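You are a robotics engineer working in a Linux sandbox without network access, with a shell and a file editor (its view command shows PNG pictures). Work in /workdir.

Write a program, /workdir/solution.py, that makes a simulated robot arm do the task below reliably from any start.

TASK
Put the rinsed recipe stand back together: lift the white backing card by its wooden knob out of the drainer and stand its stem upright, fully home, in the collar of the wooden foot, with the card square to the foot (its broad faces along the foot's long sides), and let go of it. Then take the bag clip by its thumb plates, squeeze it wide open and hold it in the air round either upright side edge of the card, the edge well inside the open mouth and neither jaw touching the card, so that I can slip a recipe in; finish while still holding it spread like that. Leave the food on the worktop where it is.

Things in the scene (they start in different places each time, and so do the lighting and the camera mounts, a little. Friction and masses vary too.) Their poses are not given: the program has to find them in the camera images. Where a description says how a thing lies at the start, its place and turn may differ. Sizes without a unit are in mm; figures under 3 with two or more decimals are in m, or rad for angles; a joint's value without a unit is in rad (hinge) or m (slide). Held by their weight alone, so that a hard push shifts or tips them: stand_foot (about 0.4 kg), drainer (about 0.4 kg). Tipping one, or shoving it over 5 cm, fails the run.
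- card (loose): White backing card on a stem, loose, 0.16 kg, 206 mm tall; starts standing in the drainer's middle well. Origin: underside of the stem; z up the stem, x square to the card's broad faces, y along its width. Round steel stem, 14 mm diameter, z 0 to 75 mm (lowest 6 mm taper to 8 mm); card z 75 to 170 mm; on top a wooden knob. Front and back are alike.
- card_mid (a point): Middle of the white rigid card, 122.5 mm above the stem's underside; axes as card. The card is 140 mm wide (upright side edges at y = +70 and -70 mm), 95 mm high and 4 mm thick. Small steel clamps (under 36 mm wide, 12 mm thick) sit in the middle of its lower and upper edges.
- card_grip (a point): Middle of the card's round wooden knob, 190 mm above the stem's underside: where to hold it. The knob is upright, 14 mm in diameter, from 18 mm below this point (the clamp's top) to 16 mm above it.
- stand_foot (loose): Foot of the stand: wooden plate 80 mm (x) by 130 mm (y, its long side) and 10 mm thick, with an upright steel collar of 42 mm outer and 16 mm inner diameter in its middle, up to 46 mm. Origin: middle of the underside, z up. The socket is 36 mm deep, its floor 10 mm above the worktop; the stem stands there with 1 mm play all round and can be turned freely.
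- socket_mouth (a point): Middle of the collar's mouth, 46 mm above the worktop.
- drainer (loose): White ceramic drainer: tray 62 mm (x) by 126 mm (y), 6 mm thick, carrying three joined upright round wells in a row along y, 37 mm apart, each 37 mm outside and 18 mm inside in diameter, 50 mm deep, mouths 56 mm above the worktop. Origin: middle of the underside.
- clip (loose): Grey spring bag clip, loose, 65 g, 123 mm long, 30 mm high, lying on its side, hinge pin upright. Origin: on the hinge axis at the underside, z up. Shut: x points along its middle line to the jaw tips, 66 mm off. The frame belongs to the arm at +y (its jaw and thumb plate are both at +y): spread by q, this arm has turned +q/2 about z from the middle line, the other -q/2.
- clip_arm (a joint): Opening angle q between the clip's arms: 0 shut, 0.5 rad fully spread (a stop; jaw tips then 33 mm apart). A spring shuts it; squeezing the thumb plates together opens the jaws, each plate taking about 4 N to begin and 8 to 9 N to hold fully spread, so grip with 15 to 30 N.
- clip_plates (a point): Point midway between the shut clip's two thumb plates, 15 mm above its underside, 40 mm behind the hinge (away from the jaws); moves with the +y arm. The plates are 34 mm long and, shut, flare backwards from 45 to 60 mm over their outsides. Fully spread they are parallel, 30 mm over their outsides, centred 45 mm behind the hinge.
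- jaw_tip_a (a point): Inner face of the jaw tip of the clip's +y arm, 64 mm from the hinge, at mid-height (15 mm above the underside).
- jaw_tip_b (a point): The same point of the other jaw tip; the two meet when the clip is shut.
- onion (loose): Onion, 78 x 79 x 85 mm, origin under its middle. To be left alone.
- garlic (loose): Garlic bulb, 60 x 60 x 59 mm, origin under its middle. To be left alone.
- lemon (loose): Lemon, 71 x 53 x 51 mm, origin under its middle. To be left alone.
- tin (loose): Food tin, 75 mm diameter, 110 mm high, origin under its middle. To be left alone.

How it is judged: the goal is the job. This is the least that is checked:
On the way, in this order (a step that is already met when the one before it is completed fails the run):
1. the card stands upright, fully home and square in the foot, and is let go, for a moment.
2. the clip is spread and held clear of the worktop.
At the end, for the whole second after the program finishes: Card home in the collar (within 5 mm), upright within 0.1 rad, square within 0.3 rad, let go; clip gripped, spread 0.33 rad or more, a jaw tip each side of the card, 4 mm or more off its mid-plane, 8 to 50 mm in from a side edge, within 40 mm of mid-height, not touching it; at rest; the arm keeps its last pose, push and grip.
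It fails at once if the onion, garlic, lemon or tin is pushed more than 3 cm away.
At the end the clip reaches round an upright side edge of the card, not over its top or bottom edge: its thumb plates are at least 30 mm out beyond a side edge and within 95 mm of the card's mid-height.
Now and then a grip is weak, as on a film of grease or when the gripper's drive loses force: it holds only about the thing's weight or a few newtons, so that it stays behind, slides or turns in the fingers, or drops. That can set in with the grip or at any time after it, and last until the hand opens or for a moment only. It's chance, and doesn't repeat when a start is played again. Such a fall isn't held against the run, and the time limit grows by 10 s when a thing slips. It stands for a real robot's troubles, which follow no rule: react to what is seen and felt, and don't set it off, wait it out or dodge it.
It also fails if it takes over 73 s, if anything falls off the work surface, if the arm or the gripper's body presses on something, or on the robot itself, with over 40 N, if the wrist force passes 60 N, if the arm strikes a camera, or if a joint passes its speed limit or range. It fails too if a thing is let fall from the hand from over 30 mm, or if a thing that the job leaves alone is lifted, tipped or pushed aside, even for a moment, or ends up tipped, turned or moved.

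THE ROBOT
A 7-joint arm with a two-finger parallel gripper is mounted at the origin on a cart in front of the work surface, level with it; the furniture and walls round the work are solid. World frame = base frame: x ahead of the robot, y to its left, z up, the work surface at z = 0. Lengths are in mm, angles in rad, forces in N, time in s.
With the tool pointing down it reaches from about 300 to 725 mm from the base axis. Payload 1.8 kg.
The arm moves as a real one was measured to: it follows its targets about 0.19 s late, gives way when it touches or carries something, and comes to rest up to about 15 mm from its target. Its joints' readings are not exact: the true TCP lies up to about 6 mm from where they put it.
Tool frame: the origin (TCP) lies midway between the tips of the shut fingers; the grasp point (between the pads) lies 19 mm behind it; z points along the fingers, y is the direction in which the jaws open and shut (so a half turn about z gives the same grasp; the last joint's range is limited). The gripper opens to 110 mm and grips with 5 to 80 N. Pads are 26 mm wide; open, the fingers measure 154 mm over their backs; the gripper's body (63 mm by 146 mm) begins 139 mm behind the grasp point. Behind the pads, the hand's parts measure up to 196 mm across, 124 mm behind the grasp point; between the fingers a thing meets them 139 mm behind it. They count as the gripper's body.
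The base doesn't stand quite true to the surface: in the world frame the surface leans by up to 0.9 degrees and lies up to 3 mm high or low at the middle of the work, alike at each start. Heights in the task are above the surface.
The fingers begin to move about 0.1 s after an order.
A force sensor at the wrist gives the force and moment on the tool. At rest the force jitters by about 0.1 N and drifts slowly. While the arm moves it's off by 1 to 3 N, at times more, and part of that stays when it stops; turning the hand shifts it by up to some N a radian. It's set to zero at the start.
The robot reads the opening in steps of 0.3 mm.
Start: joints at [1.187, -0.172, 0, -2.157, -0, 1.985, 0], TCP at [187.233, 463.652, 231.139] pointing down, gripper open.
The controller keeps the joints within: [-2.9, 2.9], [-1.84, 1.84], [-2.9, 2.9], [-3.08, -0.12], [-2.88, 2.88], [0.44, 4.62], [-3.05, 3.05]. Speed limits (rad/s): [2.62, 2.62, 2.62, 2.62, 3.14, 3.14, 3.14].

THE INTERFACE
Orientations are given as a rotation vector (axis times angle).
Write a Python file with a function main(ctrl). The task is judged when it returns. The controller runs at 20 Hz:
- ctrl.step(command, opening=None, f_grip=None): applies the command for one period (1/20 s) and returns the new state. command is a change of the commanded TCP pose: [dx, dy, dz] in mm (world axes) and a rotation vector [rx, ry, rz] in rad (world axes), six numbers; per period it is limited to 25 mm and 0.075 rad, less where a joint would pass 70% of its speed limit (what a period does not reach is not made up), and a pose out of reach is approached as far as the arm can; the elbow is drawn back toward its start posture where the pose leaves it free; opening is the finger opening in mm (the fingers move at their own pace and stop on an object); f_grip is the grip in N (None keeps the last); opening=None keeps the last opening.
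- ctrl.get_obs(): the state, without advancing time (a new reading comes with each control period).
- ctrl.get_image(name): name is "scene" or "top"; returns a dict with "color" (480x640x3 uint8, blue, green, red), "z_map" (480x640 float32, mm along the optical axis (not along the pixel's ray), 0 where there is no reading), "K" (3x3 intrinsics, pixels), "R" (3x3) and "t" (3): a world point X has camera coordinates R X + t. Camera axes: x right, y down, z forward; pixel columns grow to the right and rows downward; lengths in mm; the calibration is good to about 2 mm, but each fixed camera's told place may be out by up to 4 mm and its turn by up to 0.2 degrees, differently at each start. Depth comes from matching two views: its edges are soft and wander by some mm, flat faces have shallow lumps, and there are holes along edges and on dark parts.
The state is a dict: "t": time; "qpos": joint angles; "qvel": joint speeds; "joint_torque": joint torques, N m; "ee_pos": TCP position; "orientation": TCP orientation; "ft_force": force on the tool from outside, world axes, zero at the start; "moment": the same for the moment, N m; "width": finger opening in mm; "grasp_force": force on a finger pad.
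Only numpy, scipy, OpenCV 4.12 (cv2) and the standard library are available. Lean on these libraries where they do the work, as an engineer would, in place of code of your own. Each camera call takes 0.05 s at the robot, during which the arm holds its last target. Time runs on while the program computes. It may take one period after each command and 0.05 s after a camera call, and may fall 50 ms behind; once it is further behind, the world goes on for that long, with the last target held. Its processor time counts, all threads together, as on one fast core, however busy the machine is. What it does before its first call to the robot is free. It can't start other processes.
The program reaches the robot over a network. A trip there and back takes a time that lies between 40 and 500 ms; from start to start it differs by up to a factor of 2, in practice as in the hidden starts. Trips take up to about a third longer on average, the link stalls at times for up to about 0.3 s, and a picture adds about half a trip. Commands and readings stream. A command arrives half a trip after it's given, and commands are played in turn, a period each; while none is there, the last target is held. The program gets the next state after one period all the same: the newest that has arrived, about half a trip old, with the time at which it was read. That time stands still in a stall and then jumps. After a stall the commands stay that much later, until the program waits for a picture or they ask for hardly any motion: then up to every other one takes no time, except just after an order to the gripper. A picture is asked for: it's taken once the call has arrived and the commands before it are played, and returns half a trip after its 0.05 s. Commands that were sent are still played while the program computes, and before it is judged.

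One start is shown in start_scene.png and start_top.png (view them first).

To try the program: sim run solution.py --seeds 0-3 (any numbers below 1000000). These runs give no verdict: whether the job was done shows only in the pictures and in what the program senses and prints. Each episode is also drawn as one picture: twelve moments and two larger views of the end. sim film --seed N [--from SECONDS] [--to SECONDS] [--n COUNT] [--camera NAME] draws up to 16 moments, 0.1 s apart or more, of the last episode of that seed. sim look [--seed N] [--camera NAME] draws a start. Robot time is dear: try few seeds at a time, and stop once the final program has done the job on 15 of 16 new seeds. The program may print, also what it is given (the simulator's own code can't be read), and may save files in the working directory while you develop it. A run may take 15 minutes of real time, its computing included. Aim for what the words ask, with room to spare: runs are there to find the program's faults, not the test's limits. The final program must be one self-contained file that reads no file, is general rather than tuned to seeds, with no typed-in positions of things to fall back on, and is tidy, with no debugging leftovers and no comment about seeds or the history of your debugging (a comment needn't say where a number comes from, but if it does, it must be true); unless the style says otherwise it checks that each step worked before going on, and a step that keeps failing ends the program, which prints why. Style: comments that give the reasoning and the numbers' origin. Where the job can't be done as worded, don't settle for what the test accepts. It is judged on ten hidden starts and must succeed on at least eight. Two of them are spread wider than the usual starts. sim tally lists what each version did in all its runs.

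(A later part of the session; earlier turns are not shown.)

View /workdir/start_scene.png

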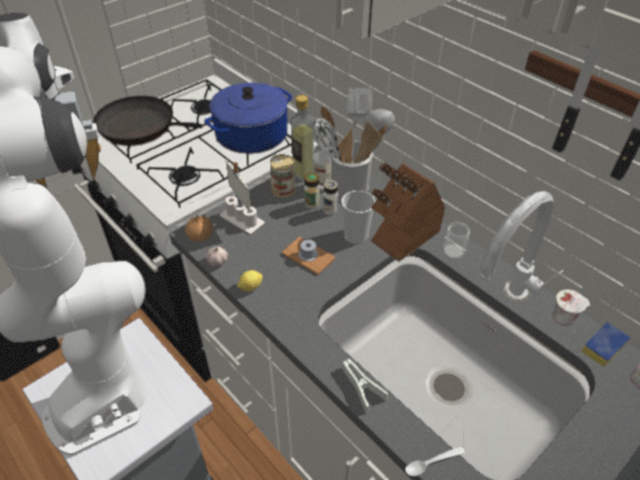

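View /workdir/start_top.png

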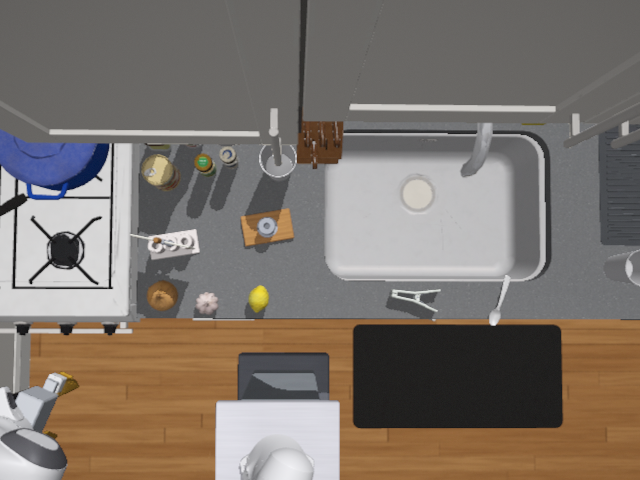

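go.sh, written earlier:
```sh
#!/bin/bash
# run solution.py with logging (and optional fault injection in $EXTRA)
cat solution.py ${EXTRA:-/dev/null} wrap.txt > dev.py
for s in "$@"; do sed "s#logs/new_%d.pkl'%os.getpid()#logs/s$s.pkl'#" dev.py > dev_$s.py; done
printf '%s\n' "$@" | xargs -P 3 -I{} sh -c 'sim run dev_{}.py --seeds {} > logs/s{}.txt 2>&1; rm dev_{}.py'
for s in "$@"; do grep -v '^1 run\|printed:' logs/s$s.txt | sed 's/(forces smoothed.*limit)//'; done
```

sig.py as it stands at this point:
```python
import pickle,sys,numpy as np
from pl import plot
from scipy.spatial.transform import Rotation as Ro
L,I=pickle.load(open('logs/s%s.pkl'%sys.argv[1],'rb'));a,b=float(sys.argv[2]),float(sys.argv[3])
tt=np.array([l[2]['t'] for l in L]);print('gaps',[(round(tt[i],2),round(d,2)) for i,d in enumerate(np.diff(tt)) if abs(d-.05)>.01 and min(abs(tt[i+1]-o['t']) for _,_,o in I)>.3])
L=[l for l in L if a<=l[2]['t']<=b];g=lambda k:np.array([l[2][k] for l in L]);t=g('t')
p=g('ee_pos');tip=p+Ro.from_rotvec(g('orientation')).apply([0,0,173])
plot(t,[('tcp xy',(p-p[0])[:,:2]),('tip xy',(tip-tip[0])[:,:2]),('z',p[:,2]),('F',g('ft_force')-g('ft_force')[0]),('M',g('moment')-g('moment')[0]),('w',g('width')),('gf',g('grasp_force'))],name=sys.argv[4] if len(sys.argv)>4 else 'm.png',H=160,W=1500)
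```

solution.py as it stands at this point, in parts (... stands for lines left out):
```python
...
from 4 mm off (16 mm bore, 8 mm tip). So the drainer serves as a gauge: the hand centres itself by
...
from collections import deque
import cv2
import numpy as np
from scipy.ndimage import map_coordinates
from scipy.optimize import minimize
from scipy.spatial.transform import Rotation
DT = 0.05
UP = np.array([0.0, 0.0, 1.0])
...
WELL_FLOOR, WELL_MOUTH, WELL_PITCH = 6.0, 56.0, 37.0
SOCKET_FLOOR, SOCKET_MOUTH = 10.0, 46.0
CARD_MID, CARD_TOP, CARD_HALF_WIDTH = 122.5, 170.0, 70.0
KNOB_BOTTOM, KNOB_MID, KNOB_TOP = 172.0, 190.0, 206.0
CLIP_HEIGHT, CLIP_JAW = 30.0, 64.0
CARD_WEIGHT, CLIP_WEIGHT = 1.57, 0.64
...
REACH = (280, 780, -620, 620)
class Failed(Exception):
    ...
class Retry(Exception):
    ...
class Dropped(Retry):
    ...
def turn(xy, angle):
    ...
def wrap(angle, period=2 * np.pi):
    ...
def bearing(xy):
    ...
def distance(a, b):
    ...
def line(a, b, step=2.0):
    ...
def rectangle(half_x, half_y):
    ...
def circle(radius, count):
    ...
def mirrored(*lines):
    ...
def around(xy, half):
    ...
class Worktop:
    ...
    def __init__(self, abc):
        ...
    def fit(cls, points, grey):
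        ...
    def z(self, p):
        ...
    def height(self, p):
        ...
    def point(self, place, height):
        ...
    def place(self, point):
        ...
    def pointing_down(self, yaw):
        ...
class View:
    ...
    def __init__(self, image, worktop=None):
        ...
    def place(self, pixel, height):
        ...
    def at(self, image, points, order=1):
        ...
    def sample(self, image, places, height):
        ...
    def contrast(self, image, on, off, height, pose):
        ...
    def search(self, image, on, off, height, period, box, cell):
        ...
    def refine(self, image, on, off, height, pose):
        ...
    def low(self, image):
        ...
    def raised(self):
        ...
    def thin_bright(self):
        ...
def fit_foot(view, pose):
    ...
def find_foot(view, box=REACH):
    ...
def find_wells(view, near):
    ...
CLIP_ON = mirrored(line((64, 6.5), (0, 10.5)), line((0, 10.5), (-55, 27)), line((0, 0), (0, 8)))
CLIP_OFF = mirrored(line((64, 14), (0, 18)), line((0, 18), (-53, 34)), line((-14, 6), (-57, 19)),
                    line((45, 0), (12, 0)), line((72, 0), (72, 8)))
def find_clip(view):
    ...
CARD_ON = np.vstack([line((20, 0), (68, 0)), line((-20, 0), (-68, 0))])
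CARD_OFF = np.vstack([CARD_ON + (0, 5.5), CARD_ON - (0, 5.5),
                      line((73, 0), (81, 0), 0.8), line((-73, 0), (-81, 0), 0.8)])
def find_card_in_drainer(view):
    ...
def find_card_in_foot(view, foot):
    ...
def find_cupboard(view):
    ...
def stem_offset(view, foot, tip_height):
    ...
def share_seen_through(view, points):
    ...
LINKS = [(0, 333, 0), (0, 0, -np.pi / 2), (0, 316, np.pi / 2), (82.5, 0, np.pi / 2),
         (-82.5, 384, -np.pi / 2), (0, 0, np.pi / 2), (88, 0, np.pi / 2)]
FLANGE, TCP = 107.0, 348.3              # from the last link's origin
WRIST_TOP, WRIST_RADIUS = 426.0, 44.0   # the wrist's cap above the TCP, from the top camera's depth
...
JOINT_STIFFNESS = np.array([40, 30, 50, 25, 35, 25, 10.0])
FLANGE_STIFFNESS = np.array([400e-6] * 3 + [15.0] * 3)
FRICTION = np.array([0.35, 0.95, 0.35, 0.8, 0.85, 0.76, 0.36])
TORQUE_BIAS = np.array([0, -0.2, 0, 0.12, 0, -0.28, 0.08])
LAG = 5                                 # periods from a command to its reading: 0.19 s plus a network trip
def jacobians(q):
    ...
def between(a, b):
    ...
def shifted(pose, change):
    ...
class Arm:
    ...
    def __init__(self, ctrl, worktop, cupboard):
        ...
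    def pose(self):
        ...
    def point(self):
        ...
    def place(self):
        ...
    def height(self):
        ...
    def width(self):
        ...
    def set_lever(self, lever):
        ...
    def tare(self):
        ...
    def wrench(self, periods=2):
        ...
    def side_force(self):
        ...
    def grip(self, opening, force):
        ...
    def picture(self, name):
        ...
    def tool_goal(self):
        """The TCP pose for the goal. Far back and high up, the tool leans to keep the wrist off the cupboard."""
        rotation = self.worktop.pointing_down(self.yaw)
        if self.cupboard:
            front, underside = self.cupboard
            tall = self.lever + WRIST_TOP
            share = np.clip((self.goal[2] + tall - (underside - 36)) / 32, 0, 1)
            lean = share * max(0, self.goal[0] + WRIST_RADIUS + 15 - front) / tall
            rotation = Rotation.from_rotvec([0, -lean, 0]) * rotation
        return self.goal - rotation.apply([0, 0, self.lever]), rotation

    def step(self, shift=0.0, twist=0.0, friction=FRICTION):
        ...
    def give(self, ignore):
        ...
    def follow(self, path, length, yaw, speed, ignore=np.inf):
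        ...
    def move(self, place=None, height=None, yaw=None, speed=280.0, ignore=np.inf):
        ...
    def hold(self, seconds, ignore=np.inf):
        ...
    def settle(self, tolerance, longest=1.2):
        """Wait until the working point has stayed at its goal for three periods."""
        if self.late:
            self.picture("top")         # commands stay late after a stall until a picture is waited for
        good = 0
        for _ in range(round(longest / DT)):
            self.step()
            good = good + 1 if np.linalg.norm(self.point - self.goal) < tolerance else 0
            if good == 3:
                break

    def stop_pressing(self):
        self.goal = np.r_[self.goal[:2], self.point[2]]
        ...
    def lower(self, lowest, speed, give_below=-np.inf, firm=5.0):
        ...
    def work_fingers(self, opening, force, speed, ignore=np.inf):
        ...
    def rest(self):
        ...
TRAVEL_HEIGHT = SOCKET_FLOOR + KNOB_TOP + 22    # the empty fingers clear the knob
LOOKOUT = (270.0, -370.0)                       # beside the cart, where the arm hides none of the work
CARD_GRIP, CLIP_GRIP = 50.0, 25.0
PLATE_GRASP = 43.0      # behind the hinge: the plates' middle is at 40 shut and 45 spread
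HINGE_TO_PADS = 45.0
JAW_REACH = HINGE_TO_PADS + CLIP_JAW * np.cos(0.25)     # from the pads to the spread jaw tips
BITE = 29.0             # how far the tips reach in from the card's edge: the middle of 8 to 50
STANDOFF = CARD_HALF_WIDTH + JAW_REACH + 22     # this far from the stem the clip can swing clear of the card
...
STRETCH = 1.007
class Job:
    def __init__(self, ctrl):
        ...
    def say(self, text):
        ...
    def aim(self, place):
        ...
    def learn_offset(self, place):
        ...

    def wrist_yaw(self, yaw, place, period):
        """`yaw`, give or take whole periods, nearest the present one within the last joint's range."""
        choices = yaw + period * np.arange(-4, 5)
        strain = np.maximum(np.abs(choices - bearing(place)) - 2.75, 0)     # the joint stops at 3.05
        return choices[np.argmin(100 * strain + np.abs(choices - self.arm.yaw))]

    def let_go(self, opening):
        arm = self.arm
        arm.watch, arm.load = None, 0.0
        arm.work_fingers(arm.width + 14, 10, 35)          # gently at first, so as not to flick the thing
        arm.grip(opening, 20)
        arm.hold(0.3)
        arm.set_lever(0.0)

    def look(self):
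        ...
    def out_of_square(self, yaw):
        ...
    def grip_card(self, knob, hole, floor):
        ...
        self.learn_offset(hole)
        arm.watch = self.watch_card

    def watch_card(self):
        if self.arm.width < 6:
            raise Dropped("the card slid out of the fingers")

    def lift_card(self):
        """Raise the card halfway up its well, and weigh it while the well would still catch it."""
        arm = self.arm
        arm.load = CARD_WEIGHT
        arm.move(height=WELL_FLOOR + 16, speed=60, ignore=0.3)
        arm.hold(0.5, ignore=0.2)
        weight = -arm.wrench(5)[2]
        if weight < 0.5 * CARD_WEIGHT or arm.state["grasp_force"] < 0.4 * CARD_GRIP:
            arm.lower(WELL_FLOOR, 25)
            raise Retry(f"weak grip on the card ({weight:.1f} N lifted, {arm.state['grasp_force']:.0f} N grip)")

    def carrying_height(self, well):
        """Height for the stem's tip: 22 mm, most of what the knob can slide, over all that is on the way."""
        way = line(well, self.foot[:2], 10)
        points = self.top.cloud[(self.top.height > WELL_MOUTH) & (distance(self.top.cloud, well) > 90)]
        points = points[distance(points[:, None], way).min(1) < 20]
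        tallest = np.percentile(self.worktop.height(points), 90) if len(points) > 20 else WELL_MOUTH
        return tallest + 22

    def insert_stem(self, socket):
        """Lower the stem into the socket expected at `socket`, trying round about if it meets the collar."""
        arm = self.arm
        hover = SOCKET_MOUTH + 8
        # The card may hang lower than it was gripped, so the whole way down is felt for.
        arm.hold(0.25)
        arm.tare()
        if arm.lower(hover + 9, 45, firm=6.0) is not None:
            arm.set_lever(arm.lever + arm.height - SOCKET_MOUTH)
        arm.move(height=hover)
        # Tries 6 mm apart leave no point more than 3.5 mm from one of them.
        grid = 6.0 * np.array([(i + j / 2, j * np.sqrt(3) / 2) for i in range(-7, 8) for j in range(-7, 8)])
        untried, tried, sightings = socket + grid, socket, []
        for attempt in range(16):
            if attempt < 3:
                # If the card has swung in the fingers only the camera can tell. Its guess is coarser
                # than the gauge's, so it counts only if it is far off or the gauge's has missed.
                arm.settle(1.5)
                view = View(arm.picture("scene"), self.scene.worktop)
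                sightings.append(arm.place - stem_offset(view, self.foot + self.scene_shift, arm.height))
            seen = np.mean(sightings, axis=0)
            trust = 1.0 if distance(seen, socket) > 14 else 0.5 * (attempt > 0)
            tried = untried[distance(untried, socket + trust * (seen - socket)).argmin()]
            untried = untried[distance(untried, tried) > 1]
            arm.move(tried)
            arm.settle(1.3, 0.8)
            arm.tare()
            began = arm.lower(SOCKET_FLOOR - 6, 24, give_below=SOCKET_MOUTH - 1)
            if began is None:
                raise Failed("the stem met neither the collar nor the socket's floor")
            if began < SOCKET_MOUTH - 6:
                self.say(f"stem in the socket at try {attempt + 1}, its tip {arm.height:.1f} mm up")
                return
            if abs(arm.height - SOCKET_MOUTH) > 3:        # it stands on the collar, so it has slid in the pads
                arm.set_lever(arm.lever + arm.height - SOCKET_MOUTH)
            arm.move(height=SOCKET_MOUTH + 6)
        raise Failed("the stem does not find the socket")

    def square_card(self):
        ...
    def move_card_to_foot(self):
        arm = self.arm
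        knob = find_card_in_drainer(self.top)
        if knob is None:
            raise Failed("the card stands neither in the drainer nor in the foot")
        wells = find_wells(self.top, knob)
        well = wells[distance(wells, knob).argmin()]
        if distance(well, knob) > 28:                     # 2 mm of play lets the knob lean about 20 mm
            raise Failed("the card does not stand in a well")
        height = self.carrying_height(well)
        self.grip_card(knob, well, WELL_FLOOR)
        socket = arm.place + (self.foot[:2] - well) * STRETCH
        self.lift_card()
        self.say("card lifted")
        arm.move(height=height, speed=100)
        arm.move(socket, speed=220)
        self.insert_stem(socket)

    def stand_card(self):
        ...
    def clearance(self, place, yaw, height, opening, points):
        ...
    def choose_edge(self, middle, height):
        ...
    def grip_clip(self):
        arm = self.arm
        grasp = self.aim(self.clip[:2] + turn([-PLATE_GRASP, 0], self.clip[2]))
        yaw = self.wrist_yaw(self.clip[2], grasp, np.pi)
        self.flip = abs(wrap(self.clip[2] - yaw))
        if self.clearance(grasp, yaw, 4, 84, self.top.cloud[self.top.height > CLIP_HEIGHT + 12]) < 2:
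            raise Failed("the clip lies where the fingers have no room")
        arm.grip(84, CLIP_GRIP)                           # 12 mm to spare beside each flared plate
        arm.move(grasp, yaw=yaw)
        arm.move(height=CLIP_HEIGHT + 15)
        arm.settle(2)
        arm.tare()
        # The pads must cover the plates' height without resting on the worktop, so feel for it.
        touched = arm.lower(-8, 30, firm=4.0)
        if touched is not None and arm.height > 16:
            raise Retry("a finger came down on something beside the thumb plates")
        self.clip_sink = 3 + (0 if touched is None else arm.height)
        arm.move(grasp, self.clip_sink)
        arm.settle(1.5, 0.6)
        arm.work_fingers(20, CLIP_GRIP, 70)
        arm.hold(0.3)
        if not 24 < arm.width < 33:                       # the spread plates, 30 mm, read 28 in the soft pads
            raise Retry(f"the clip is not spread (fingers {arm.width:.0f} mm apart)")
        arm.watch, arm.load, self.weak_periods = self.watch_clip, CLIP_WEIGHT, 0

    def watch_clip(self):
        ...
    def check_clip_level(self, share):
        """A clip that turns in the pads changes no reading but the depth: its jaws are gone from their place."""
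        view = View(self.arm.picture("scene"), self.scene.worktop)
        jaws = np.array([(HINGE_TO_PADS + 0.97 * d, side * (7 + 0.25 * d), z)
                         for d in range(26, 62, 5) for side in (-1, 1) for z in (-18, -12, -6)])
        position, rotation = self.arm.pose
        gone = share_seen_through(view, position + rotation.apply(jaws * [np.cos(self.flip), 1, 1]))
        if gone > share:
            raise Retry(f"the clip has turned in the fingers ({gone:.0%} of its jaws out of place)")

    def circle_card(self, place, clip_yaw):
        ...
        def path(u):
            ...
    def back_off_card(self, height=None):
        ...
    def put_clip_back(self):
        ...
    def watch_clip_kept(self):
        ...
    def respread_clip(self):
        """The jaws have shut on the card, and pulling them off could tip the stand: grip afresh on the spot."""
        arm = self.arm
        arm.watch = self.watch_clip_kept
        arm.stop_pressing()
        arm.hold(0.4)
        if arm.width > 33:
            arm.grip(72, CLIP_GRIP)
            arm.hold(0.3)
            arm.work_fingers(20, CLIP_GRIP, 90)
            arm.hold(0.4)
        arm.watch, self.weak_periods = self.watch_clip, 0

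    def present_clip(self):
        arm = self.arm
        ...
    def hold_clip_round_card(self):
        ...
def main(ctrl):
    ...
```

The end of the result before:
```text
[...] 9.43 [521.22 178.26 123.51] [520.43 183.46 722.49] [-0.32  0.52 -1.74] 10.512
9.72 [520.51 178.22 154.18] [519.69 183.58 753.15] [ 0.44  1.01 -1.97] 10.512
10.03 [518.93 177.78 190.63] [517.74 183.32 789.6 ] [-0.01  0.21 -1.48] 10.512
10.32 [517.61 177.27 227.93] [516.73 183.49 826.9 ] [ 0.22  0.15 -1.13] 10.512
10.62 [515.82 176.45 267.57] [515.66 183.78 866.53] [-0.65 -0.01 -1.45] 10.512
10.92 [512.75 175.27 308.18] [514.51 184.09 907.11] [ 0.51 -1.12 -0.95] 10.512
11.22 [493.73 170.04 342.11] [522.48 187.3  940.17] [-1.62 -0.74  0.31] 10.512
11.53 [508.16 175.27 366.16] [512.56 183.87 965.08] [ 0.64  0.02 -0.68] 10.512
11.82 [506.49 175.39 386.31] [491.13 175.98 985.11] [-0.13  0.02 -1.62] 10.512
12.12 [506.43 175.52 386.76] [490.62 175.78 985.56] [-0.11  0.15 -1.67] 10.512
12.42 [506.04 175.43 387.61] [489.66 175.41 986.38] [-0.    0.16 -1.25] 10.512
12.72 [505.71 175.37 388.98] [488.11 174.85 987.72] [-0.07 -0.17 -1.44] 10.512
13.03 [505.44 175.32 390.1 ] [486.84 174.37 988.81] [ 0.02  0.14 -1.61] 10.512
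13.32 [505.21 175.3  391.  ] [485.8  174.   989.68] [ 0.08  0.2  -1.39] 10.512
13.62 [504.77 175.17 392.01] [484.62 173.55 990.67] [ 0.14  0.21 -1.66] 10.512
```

```bash
cd /workdir; python3 - <<'E'
s=open('solution.py').read()
s=s.replace('''        points = self.top.cloud[(self.top.height > WELL_MOUTH) & (distance(self.top.cloud, well) > 90)]
''','''        standing = (self.top.height > WELL_MOUTH) & (self.top.height < 120)      # no food is taller; cupboards are
        points = self.top.cloud[standing & (distance(self.top.cloud, well) > 90)]
''').replace("if len(points) > 20 else WELL_MOUTH","if len(points) > 40 else WELL_MOUTH")
s=s.replace('''            if good == 3:
                break
''','''            if good == 3:
                return
        if np.linalg.norm(self.point - self.goal) > 15:
            raise Failed("the hand cannot reach its goal")
''')
s=s.replace('''                arm.settle(1.5)
                view = View(arm.picture("scene")''','''                arm.hold(0.25)
                view = View(arm.picture("scene")''')
open('solution.py','w').write(s)
from solution import *
import pickle
np.set_printoptions(suppress=True,precision=2,linewidth=200)
for s in (206,147,177):
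    L,I=pickle.load(open('logs/s%s.pkl'%s,'rb'));t=View(I[0][1]);k=find_card_in_drainer(t);print(k,find_wells(t,k)[1])
E
cat >> dbg.txt <<'E'
_so=stem_offset
def stem_offset(*a):
    r=_so(*a);print('        . stem',r);return r
_ins=Job.insert_stem
def _i(s,k): print('        . expect',k);return _ins(s,k)
Job.insert_stem=_i
_trace(Job,'carrying_height',lambda s,r,*a:r)
E
python3 sig.py 206 4.5 14 m.png; EXTRA=dbg.txt ./go.sh 147 177 10 13 14 15
```

View /workdir/m.png

```text
[634.26 -27.65   2.07] [634.86 -27.54]
[622.76 225.98   1.23] [623.27 227.15]
[523.53 176.47   1.35] [524.25 177.04]
gaps []
seed 147: ran (31.23 s, 0.72 s of it while the program computed)
  peaks : {'wrist_N': 7.98, 'joint_speed': 0.31}
            . carrying_height 78.0
            . learn_offset (array([ 3.69, -2.51]), 'resid', array([-0.66, -1.85]), 'at', array([623.27, 227.15]))
            . lift_card -1.04
      7.7 s  card lifted
            . expect [648.2    1.29]
            . lower (None, 62.5, array([648.51,  -0.28]))
            . stem [0.16 0.45]
            . lower (7.8, 7.8, array([654.19,  -0.16]))
     14.2 s  stem in the socket at try 1, its tip 7.8 mm up
            . learn_offset (array([ 6.28, -2.43]), 'resid', array([ 0.09, -3.01]), 'at', array([640.68,   5.61]))
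     18.4 s  card stands in the foot, 0.00 rad off square, leaning 0.01 rad
            . choose_edge 1.6
            . lower (1.7, 2.0, array([ 422.26, -359.41]))
     25.2 s  clip spread, fingers 28.3 mm apart
            . gone 0.04
            . gone 0.0
     29.9 s  clip held round the card's edge, fingers 28.3 mm apart, hand 1.1 mm off its aim
seed 147 drawn, picture: /workdir/pics/film_33_147.png
seed 177: ran (29.47 s, 0.76 s of it while the program computed)
  peaks : {'wrist_N': 9.0, 'joint_speed': 0.4}
            . carrying_height 78.0
            . learn_offset (array([-5.58, -0.24]), 'resid', array([-0.16, -0.7 ]), 'at', array([524.25, 177.04]))
            . lift_card -1.34
      7.4 s  card lifted
            . expect [646.34 -22.68]
            . lower (None, 61.7, array([647.25, -24.47]))
            . stem [-2.94  1.95]
            . lower (10.2, 10.2, array([651.98, -25.66]))
     13.1 s  stem in the socket at try 1, its tip 10.2 mm up
            . learn_offset (array([-2.62, -0.16]), 'resid', array([ 0.09, -3.43]), 'at', array([647.55, -21.59]))
     17.1 s  card stands in the foot, 0.02 rad off square, leaning 0.01 rad
            . choose_edge 1.57
            . lower (-0.3, -0.3, array([ 425.84, -233.74]))
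     23.7 s  clip spread, fingers 28.3 mm apart
            . gone 0.0
            . gone 0.0
     28.2 s  clip held round the card's edge, fingers 28.3 mm apart, hand 0.8 mm off its aim
seed 177 drawn, picture: /workdir/pics/film_35_177.png
seed 10: ran (31.78 s, 0.78 s of it while the program computed)
  peaks : {'wrist_N': 9.73, 'joint_speed': 0.49}
            . carrying_height 78.0
            . learn_offset (array([-0.35,  0.71]), 'resid', array([ 0.01, -0.01]), 'at', array([584.07,  49.86]))
            . lift_card -1.25
      7.8 s  card lifted
            . expect [593.95 243.88]
            . lower (None, 60.9, array([593.91, 243.98]))
            . stem [7.87 4.94]
            . lower (9.5, 9.7, array([594.86, 243.59]))
     14.0 s  stem in the socket at try 1, its tip 9.7 mm up
            . learn_offset (array([2.35, 0.13]), 'resid', array([0.09, 0.42]), 'at', array([590.16, 241.49]))
     18.7 s  card stands in the foot, 0.01 rad off square, leaning 0.01 rad
            . choose_edge 1.37
            . lower (-1.5, -1.5, array([ 417.3 , -184.01]))
     25.4 s  clip spread, fingers 28.0 mm apart
            . gone 0.0
            . gone 0.0
     30.4 s  clip held round the card's edge, fingers 28.0 mm apart, hand 0.7 mm off its aim
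seed 10 drawn, picture: /workdir/pics/film_34_10.png
seed 13: ran (30.62 s, 0.83 s of it while the program computed)
  peaks : {'wrist_N': 8.88, 'joint_speed': 0.33}
            . carrying_height 78.0
            . learn_offset (array([-0.96, -2.13]), 'resid', array([-1.63, -1.88]), 'at', array([578.25, 227.33]))
            . lift_card -1.63
      7.3 s  card lifted
            . expect [487.22  57.33]
            . lower (None, 61.5, array([489.15,  56.49]))
            . stem [-1.07 -4.22]
            . lower (9.6, 9.5, array([490.52,  57.59]))
     13.7 s  stem in the socket at try 1, its tip 9.5 mm up
            . learn_offset (array([-1.56, -2.05]), 'resid', array([-0.59, -4.04]), 'at', array([486.41,  60.91]))
     17.9 s  card stands in the foot, 0.01 rad off square, leaning 0.01 rad
            . choose_edge 1.44
            . lower (-1.9, -2.1, array([ 409.84, -262.42]))
     24.6 s  clip spread, fingers 28.0 mm apart
            . gone 0.0
            . gone 0.0
     29.3 s  clip held round the card's edge, fingers 28.0 mm apart, hand 0.7 mm off its aim
seed 13 drawn, picture: /workdir/pics/film_36_13.png
seed 14: ran (29.37 s, 0.85 s of it while the program computed)
  peaks : {'wrist_N': 8.49, 'joint_speed': 0.42}
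            . carrying_height 78.0
            . learn_offset (array([0.5 , 0.89]), 'resid', array([ 0.27, -1.14]), 'at', array([624.13, 269.95]))
            . lift_card -1.76
      7.8 s  card lifted
            . expect [524.92  -0.98]
            . lower (None, 62.1, array([525.87,  -3.22]))
            . stem [0.75 1.91]
            . lower (8.3, 8.4, array([526.53,  -1.59]))
     13.7 s  stem in the socket at try 1, its tip 8.4 mm up
            . learn_offset (array([1.02, 1.01]), 'resid', array([ 0.51, -2.31]), 'at', array([520.51,  -0.73]))
     17.4 s  card stands in the foot, 0.01 rad off square, leaning 0.00 rad
            . choose_edge 1.8
            . lower (0.9, 1.1, array([ 419.92, -277.34]))
     23.9 s  clip spread, fingers 28.0 mm apart
            . gone 0.0
            . gone 0.0
     28.0 s  clip held round the card's edge, fingers 28.0 mm apart, hand 1.0 mm off its aim
seed 14 drawn, picture: /workdir/pics/film_37_14.png
seed 15: ran (43.18 s, 0.78 s of it while the program computed)
  peaks : {'wrist_N': 8.15, 'joint_speed': 0.39}
            . carrying_height 78.0
            . learn_offset (array([ 1.61, -1.95]), 'resid', array([ 0.  , -0.12]), 'at', array([583.83,  62.17]))
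            . lower (None, 5.6, array([591.05,  60.59]))
      8.6 s  weak grip on the card (0.7 N lifted, 50 N grip)
            . carrying_height 78.0
            . learn_offset (array([ 4.15, -1.9 ]), 'resid', array([ 0.01, -0.73]), 'at', array([583.86,  62.22]))
            . lift_card -0.91
     19.2 s  card lifted
            . expect [548.21 266.09]
            . lower (None, 62.1, array([548.25, 267.24]))
            . stem [5.16 8.31]
            . lower (9.2, 9.1, array([550.15, 266.34]))
     25.1 s  stem in the socket at try 1, its tip 9.1 mm up
            . learn_offset (array([ 4.04, -1.87]), 'resid', array([-0.62, -2.22]), 'at', array([540.26, 266.85]))
     29.5 s  card stands in the foot, 0.01 rad off square, leaning 0.01 rad
            . choose_edge 1.31
            . lower (4.7, 4.4, array([ 423.59, -347.11]))
     36.2 s  clip spread, fingers 28.0 mm apart
            . gone 0.0
            . gone 0.0
     41.8 s  clip held round the card's edge, fingers 28.0 mm apart, hand 1.2 mm off its aim
seed 15 drawn, picture: /workdir/pics/film_38_15.png
```

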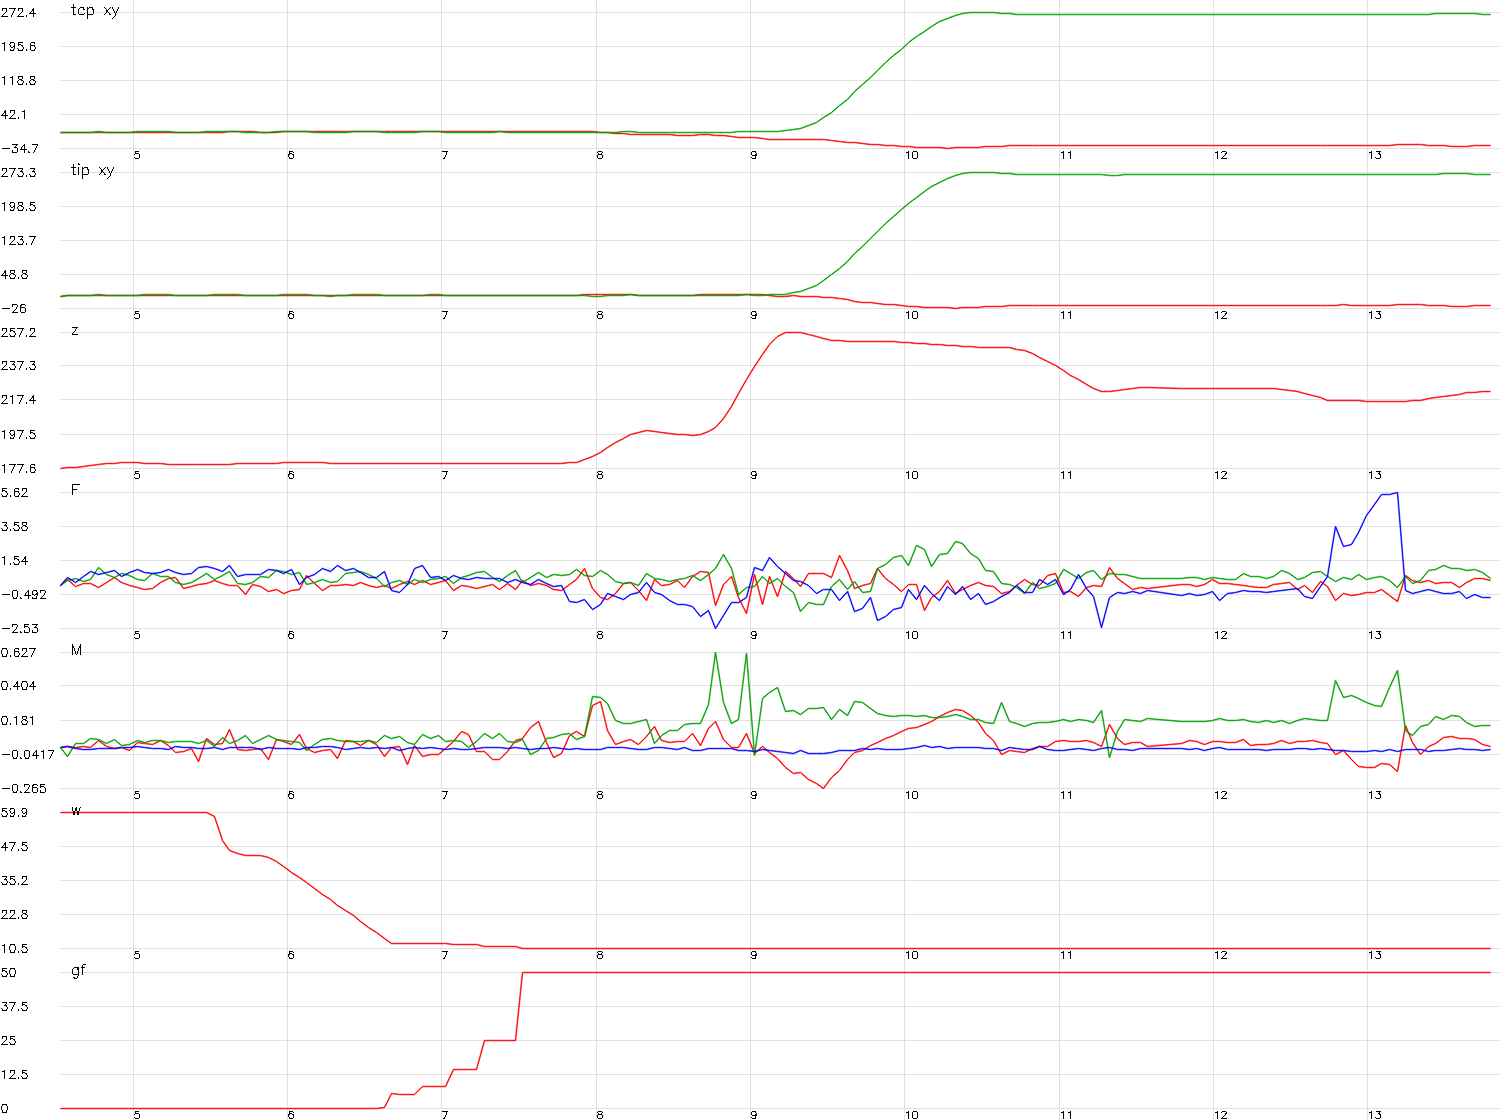

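```bash
cd /workdir; python3 - <<'E'
s=open('solution.py').read()
a=s.index("    def lift_card(self):");b=s.index("    def carrying_height")
s=s[:a]+s[b:]
s=s.replace('''        self.lift_card()
        self.say("card lifted")
        arm.move(height=height, speed=100)
''','''        self.test_grip("card")
        arm.load = CARD_WEIGHT
        arm.move(height=WELL_MOUTH, speed=50, ignore=0.45)
        self.say("card lifted")
        arm.move(height=height)
''')
s=s.replace('''    def let_go(self, opening):''','''    def test_grip(self, name):
        """Press the gripped thing onto what it stands on: a weak grip slides now, where nothing can fall."""
        arm = self.arm
        place, height = self.worktop.place(arm.goal), arm.height
        arm.tare()
        for _ in range(16):
            arm.step(-1.2 * self.worktop.normal)
            slid = height - arm.height
            if arm.wrench()[2] > 7 or slid > 3:           # 7 N is over four times the card's weight
                break
        arm.stop_pressing()
        if slid > 3:
            raise Retry(f"the grip on the {name} is weak: it slid under a light push")
        arm.move(place)

    def let_go(self, opening):''')
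s=s.replace('''        self.clip_sink = 3 + (0''','''        self.clip_sink = 5 + (0''')
s=s.replace('''        arm.watch, arm.load, self.weak_periods = self.watch_clip, CLIP_WEIGHT, 0
''','''        arm.watch, self.weak_periods = self.watch_clip, 0
        self.test_grip("clip")
        arm.load = CLIP_WEIGHT
''')
s=s.replace("for z in (-18, -12, -6)","for z in (-16, -10, -4)")
s=s.replace('''            lean = share * max(''','''            lean = share * share * (3 - 2 * share) * max(''').replace("(underside - 36)) / 32","(underside - 38)) / 40")
open('solution.py','w').write(s)
d=open('dbg.txt').read()
d=d.replace("_trace(Job,'lift_card',lambda s,r:s.arm.wrench(5)[2].round(2))\n","")
d+='''
_sp=Arm.stop_pressing
_tg=Job.test_grip
def _t(s,n):
    h=s.arm.height;lo=[h,0];w=s.arm.watch
    def ww():
        lo[0]=min(lo[0],s.arm.height);lo[1]=max(lo[1],s.arm.wrench()[2]);w()
    s.arm.watch=ww
    try: _tg(s,n)
    finally: s.arm.watch=w;print('        . test',n,'slid %.1f F %.1f'%(h-lo[0],lo[1]))
Job.test_grip=_t
'''
open('dbg.txt','w').write(d)
open('probe.txt','w').write(d+'''
_h=Job.hold_clip_round_card
def _p(s):
    _h(s);arm=s.arm;arm.watch=None;before=s.card.copy();g=s.worktop.place(arm.goal);yaw=arm.yaw+s.flip
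    u,n=turn([1,0],yaw),turn([0,1],yaw)
    arm.move(g+20*n,speed=20);arm.settle(1);far=(arm.place-g)@n
    arm.move(g+6*n,speed=30);s.back_off_card();arm.move(arm.place-25*u);arm.move(LOOKOUT,200)
    top=View(arm.picture('top'),s.top.worktop);c=find_card_in_foot(top,s.foot)
    d=((c-before)[:2]@n)*CARD_MID/CARD_TOP-41*wrap(c[2]-before[2],np.pi)
    print('        . PROBE swept %.1f card moved %.1f => gap %.1f (13.8 if centred)'%(far,d,far-d))
Job.hold_clip_round_card=_p
''')
E
EXTRA=probe.txt ./go.sh 15 8 9 11 12 166; sim tally | tail -17 | cut -c1-200
```

```text
seed 15: ran (47.89 s, 0.92 s of it while the program computed)
  peaks : {'wrist_N': 10.48, 'joint_speed': 0.39}
            . carrying_height 78.0
            . learn_offset (array([ 1.33, -1.96]), 'resid', array([ 0.01, -0.37]), 'at', array([583.83,  62.17]))
            . test card slid 3.8 F 1.1
      7.6 s  the grip on the card is weak: it slid under a light push
            . carrying_height 78.0
            . learn_offset (array([ 2.23, -1.94]), 'resid', array([ 0.03, -1.61]), 'at', array([583.83,  62.22]))
            . test card slid 0.6 F 10.1
     18.7 s  card lifted
            . expect [546.31 265.15]
            . lower (None, 62.0, array([546.2 , 266.36]))
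            . stem [1.96 4.78]
            . lower (9.1, 9.0, array([548.93, 265.87]))
     24.4 s  stem in the socket at try 1, its tip 9.0 mm up
            . learn_offset (array([ 3.51, -2.3 ]), 'resid', array([-0.49, -1.77]), 'at', array([540.27, 266.83]))
     28.8 s  card stands in the foot, 0.01 rad off square, leaning 0.01 rad
            . choose_edge 1.31
            . lower (3.9, 3.8, array([ 422.96, -347.38]))
            . test clip slid 0.4 F 10.2
     36.5 s  clip spread, fingers 28.0 mm apart
            . gone 0.0
            . gone 0.0
     42.1 s  clip held round the card's edge, fingers 27.7 mm apart, hand 1.3 mm off its aim
            . PROBE swept 19.9 card moved 8.6 => gap 11.2 (13.8 if centred)
seed 15 drawn, picture: /workdir/pics/film_41_15.png
seed 8: ran (36.7 s, 0.7 s of it while the program computed)
  peaks : {'wrist_N': 9.83, 'joint_speed': 0.31}
            . carrying_height 78.0
            . learn_offset (array([3.29, 1.33]), 'resid', array([-0.22, -0.91]), 'at', array([535.65,  73.73]))
            . test card slid 0.4 F 8.9
      8.2 s  card lifted
            . expect [552.49 243.67]
            . lower (None, 62.1, array([552.6 , 243.89]))
            . stem [1.16 2.76]
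            . lower (9.9, 9.8, array([555.33, 244.1 ]))
     13.7 s  stem in the socket at try 1, its tip 9.8 mm up
            . learn_offset (array([2.37, 1.17]), 'resid', array([ 0.28, -1.57]), 'at', array([545.6 , 241.56]))
     18.1 s  card stands in the foot, 0.01 rad off square, leaning 0.01 rad
            . choose_edge 1.73
            . lower (-0.4, -0.3, array([ 413.98, -186.03]))
            . test clip slid 0.3 F 9.7
     26.1 s  clip spread, fingers 27.7 mm apart
            . gone 0.0
            . gone 0.0
     30.9 s  clip held round the card's edge, fingers 27.7 mm apart, hand 1.2 mm off its aim
            . PROBE swept 20.2 card moved 4.9 => gap 15.3 (13.8 if centred)
seed 8 drawn, picture: /workdir/pics/film_40_8.png
seed 9: ran (37.23 s, 0.8 s of it while the program computed)
  peaks : {'wrist_N': 10.72, 'joint_speed': 0.34}
            . carrying_height 78.0
            . learn_offset (array([-4.  ,  1.46]), 'resid', array([-0.7 , -2.29]), 'at', array([552.66, 201.94]))
            . test card slid 0.4 F 9.2
      8.6 s  card lifted
            . expect [556.58   6.75]
            . lower (None, 60.7, array([557.31,   4.1 ]))
            . stem [1.19 0.35]
            . lower (9.6, 9.8, array([558.37,   5.74]))
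     14.7 s  stem in the socket at try 1, its tip 9.8 mm up
            . learn_offset (array([-4.17,  1.43]), 'resid', array([ 0.54, -3.23]), 'at', array([557.38,   7.54]))
     18.8 s  card stands in the foot, 0.00 rad off square, leaning 0.00 rad
            . choose_edge 1.73
            . lower (-1.0, -0.9, array([ 423.73, -164.13]))
            . test clip slid 0.3 F 10.2
     26.9 s  clip spread, fingers 27.7 mm apart
            . gone 0.0
            . gone 0.0
     31.7 s  clip held round the card's edge, fingers 27.7 mm apart, hand 1.4 mm off its aim
            . PROBE swept 20.3 card moved 7.9 => gap 12.5 (13.8 if centred)
seed 9 drawn, picture: /workdir/pics/film_39_9.png
seed 11: ran (39.33 s, 0.73 s of it while the program computed)
  peaks : {'wrist_N': 10.37, 'joint_speed': 0.37}
            . carrying_height 78.0
            . learn_offset (array([ 4.81, -1.44]), 'resid', array([-0.26, -1.22]), 'at', array([582.47,  11.56]))
            . test card slid 0.5 F 9.6
      9.5 s  card lifted
            . expect [589.99 266.65]
            . lower (None, 61.5, array([590.24, 264.97]))
            . stem [ 3.17 -4.53]
            . lower (9.6, 9.7, array([593.49, 267.45]))
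     15.8 s  stem in the socket at try 1, its tip 9.7 mm up
            . learn_offset (array([ 7.84, -2.33]), 'resid', array([0.08, 0.27]), 'at', array([581.36, 267.44]))
     20.0 s  card stands in the foot, 0.01 rad off square, leaning 0.01 rad
            . choose_edge 1.28
            . lower (0.9, 1.2, array([ 422.35, -317.44]))
            . test clip slid 0.3 F 10.3
     27.9 s  clip spread, fingers 28.0 mm apart
            . gone 0.1
            . gone 0.42
     33.4 s  clip held round the card's edge, fingers 28.0 mm apart, hand 0.8 mm off its aim
            . PROBE swept 19.7 card moved 7.2 => gap 12.5 (13.8 if centred)
seed 11 drawn, picture: /workdir/pics/film_42_11.png
seed 12: ran (36.64 s, 0.84 s of it while the program computed)
  peaks : {'wrist_N': 9.59, 'joint_speed': 0.28}
            . carrying_height 78.0
            . learn_offset (array([ 1.9 , -2.35]), 'resid', array([-0.89, -1.23]), 'at', array([527.95, 230.92]))
            . test card slid 0.4 F 9.8
      8.7 s  card lifted
            . expect [610.57  38.76]
            . lower (None, 61.0, array([611.69,  36.66]))
            . stem [0. 0.]
            . lower (9.4, 9.3, array([612.42,  38.31]))
     14.4 s  stem in the socket at try 1, its tip 9.3 mm up
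            . learn_offset (array([ 1.12, -2.19]), 'resid', array([-0.51, -2.58]), 'at', array([605.33,  42.05]))
     18.7 s  card stands in the foot, 0.00 rad off square, leaning 0.00 rad
            . choose_edge 1.38
            . lower (4.4, 4.2, array([ 421.71, -266.94]))
            . test clip slid 0.3 F 9.7
     26.4 s  clip spread, fingers 28.0 mm apart
            . gone 0.0
            . gone 0.0
     31.1 s  clip held round the card's edge, fingers 28.0 mm apart, hand 0.8 mm off its aim
            . PROBE swept 20.1 card moved 8.5 => gap 11.5 (13.8 if centred)
seed 12 drawn, picture: /workdir/pics/film_43_12.png
seed 166: ran (36.59 s, 0.64 s of it while the program computed)
  peaks : {'wrist_N': 9.82, 'joint_speed': 0.32}
            . carrying_height 78.0
            . learn_offset (array([ 2.42, -2.88]), 'resid', array([-0.23, -1.58]), 'at', array([533.57, 261.58]))
            . test card slid 0.5 F 10.2
      8.6 s  card lifted
            . expect [628.82  84.11]
            . lower (None, 61.7, array([629.85,  83.38]))
            . stem [-0.81  1.76]
            . lower (10.0, 9.9, array([632.51,  82.67]))
     14.2 s  stem in the socket at try 1, its tip 9.9 mm up
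            . learn_offset (array([ 3.2 , -3.01]), 'resid', array([-0.46, -2.85]), 'at', array([622.28,  87.96]))
     18.1 s  card stands in the foot, 0.00 rad off square, leaning 0.00 rad
            . choose_edge 1.41
            . lower (3.0, 2.5, array([ 418.02, -163.19]))
            . test clip slid 0.3 F 9.9
     25.9 s  clip spread, fingers 28.0 mm apart
            . gone 0.02
            . gone 0.0
     30.9 s  clip held round the card's edge, fingers 28.0 mm apart, hand 1.2 mm off its aim
            . PROBE swept 20.0 card moved 6.0 => gap 14.0 (13.8 if centred)
seed 166 drawn, picture: /workdir/pics/film_44_166.png
versions 1-15: 32 runs
version 16, dev_177.py: 1 runs, on seeds 177; peak wrist force 9 N, highest fall 0 mm, largest shift of a thing to be left alone 0 mm
version 17, dev_147.py: 1 runs, on seeds 147; peak wrist force 8 N, highest fall 0 mm, largest shift of a thing to be left alone 0 mm
version 18, dev_10.py: 1 runs, on seeds 10; peak wrist force 10 N, highest fall 0 mm, largest shift of a thing to be left alone 0 mm
version 19, dev_13.py: 1 runs, on seeds 13; peak wrist force 9 N, highest fall 0 mm, largest shift of a thing to be left alone 0 mm
version 20, dev_14.py: 1 runs, on seeds 14; peak wrist force 8 N, highest fall 0 mm, largest shift of a thing to be left alone 0 mm
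version 21, dev_15.py: 1 runs, on seeds 15; peak wrist force 8 N, highest fall 0 mm, largest shift of a thing to be left alone 0 mm
version 22, dev_8.py: 1 runs, on seeds 8; peak wrist force 10 N, highest fall 0 mm, largest shift of a thing to be left alone 0 mm
version 23, dev_9.py: 1 runs, on seeds 9; peak wrist force 11 N, highest fall 0 mm, largest shift of a thing to be left alone 0 mm
version 24, dev_15.py: 1 runs, on seeds 15; peak wrist force 10 N, highest fall 0 mm, largest shift of a thing to be left alone 0 mm
version 25, dev_12.py: 1 runs, on seeds 12; peak wrist force 10 N, highest fall 0 mm, largest shift of a thing to be left alone 0 mm
version 26, dev_11.py: 1 runs, on seeds 11; peak wrist force 10 N, highest fall 0 mm, largest shift of a thing to be left alone 0 mm
version 27, dev_166.py: 1 runs, on seeds 166; peak wrist force 10 N, highest fall 0 mm, largest shift of a thing to be left alone 0 mm
The program as it stands hasn't run.
```

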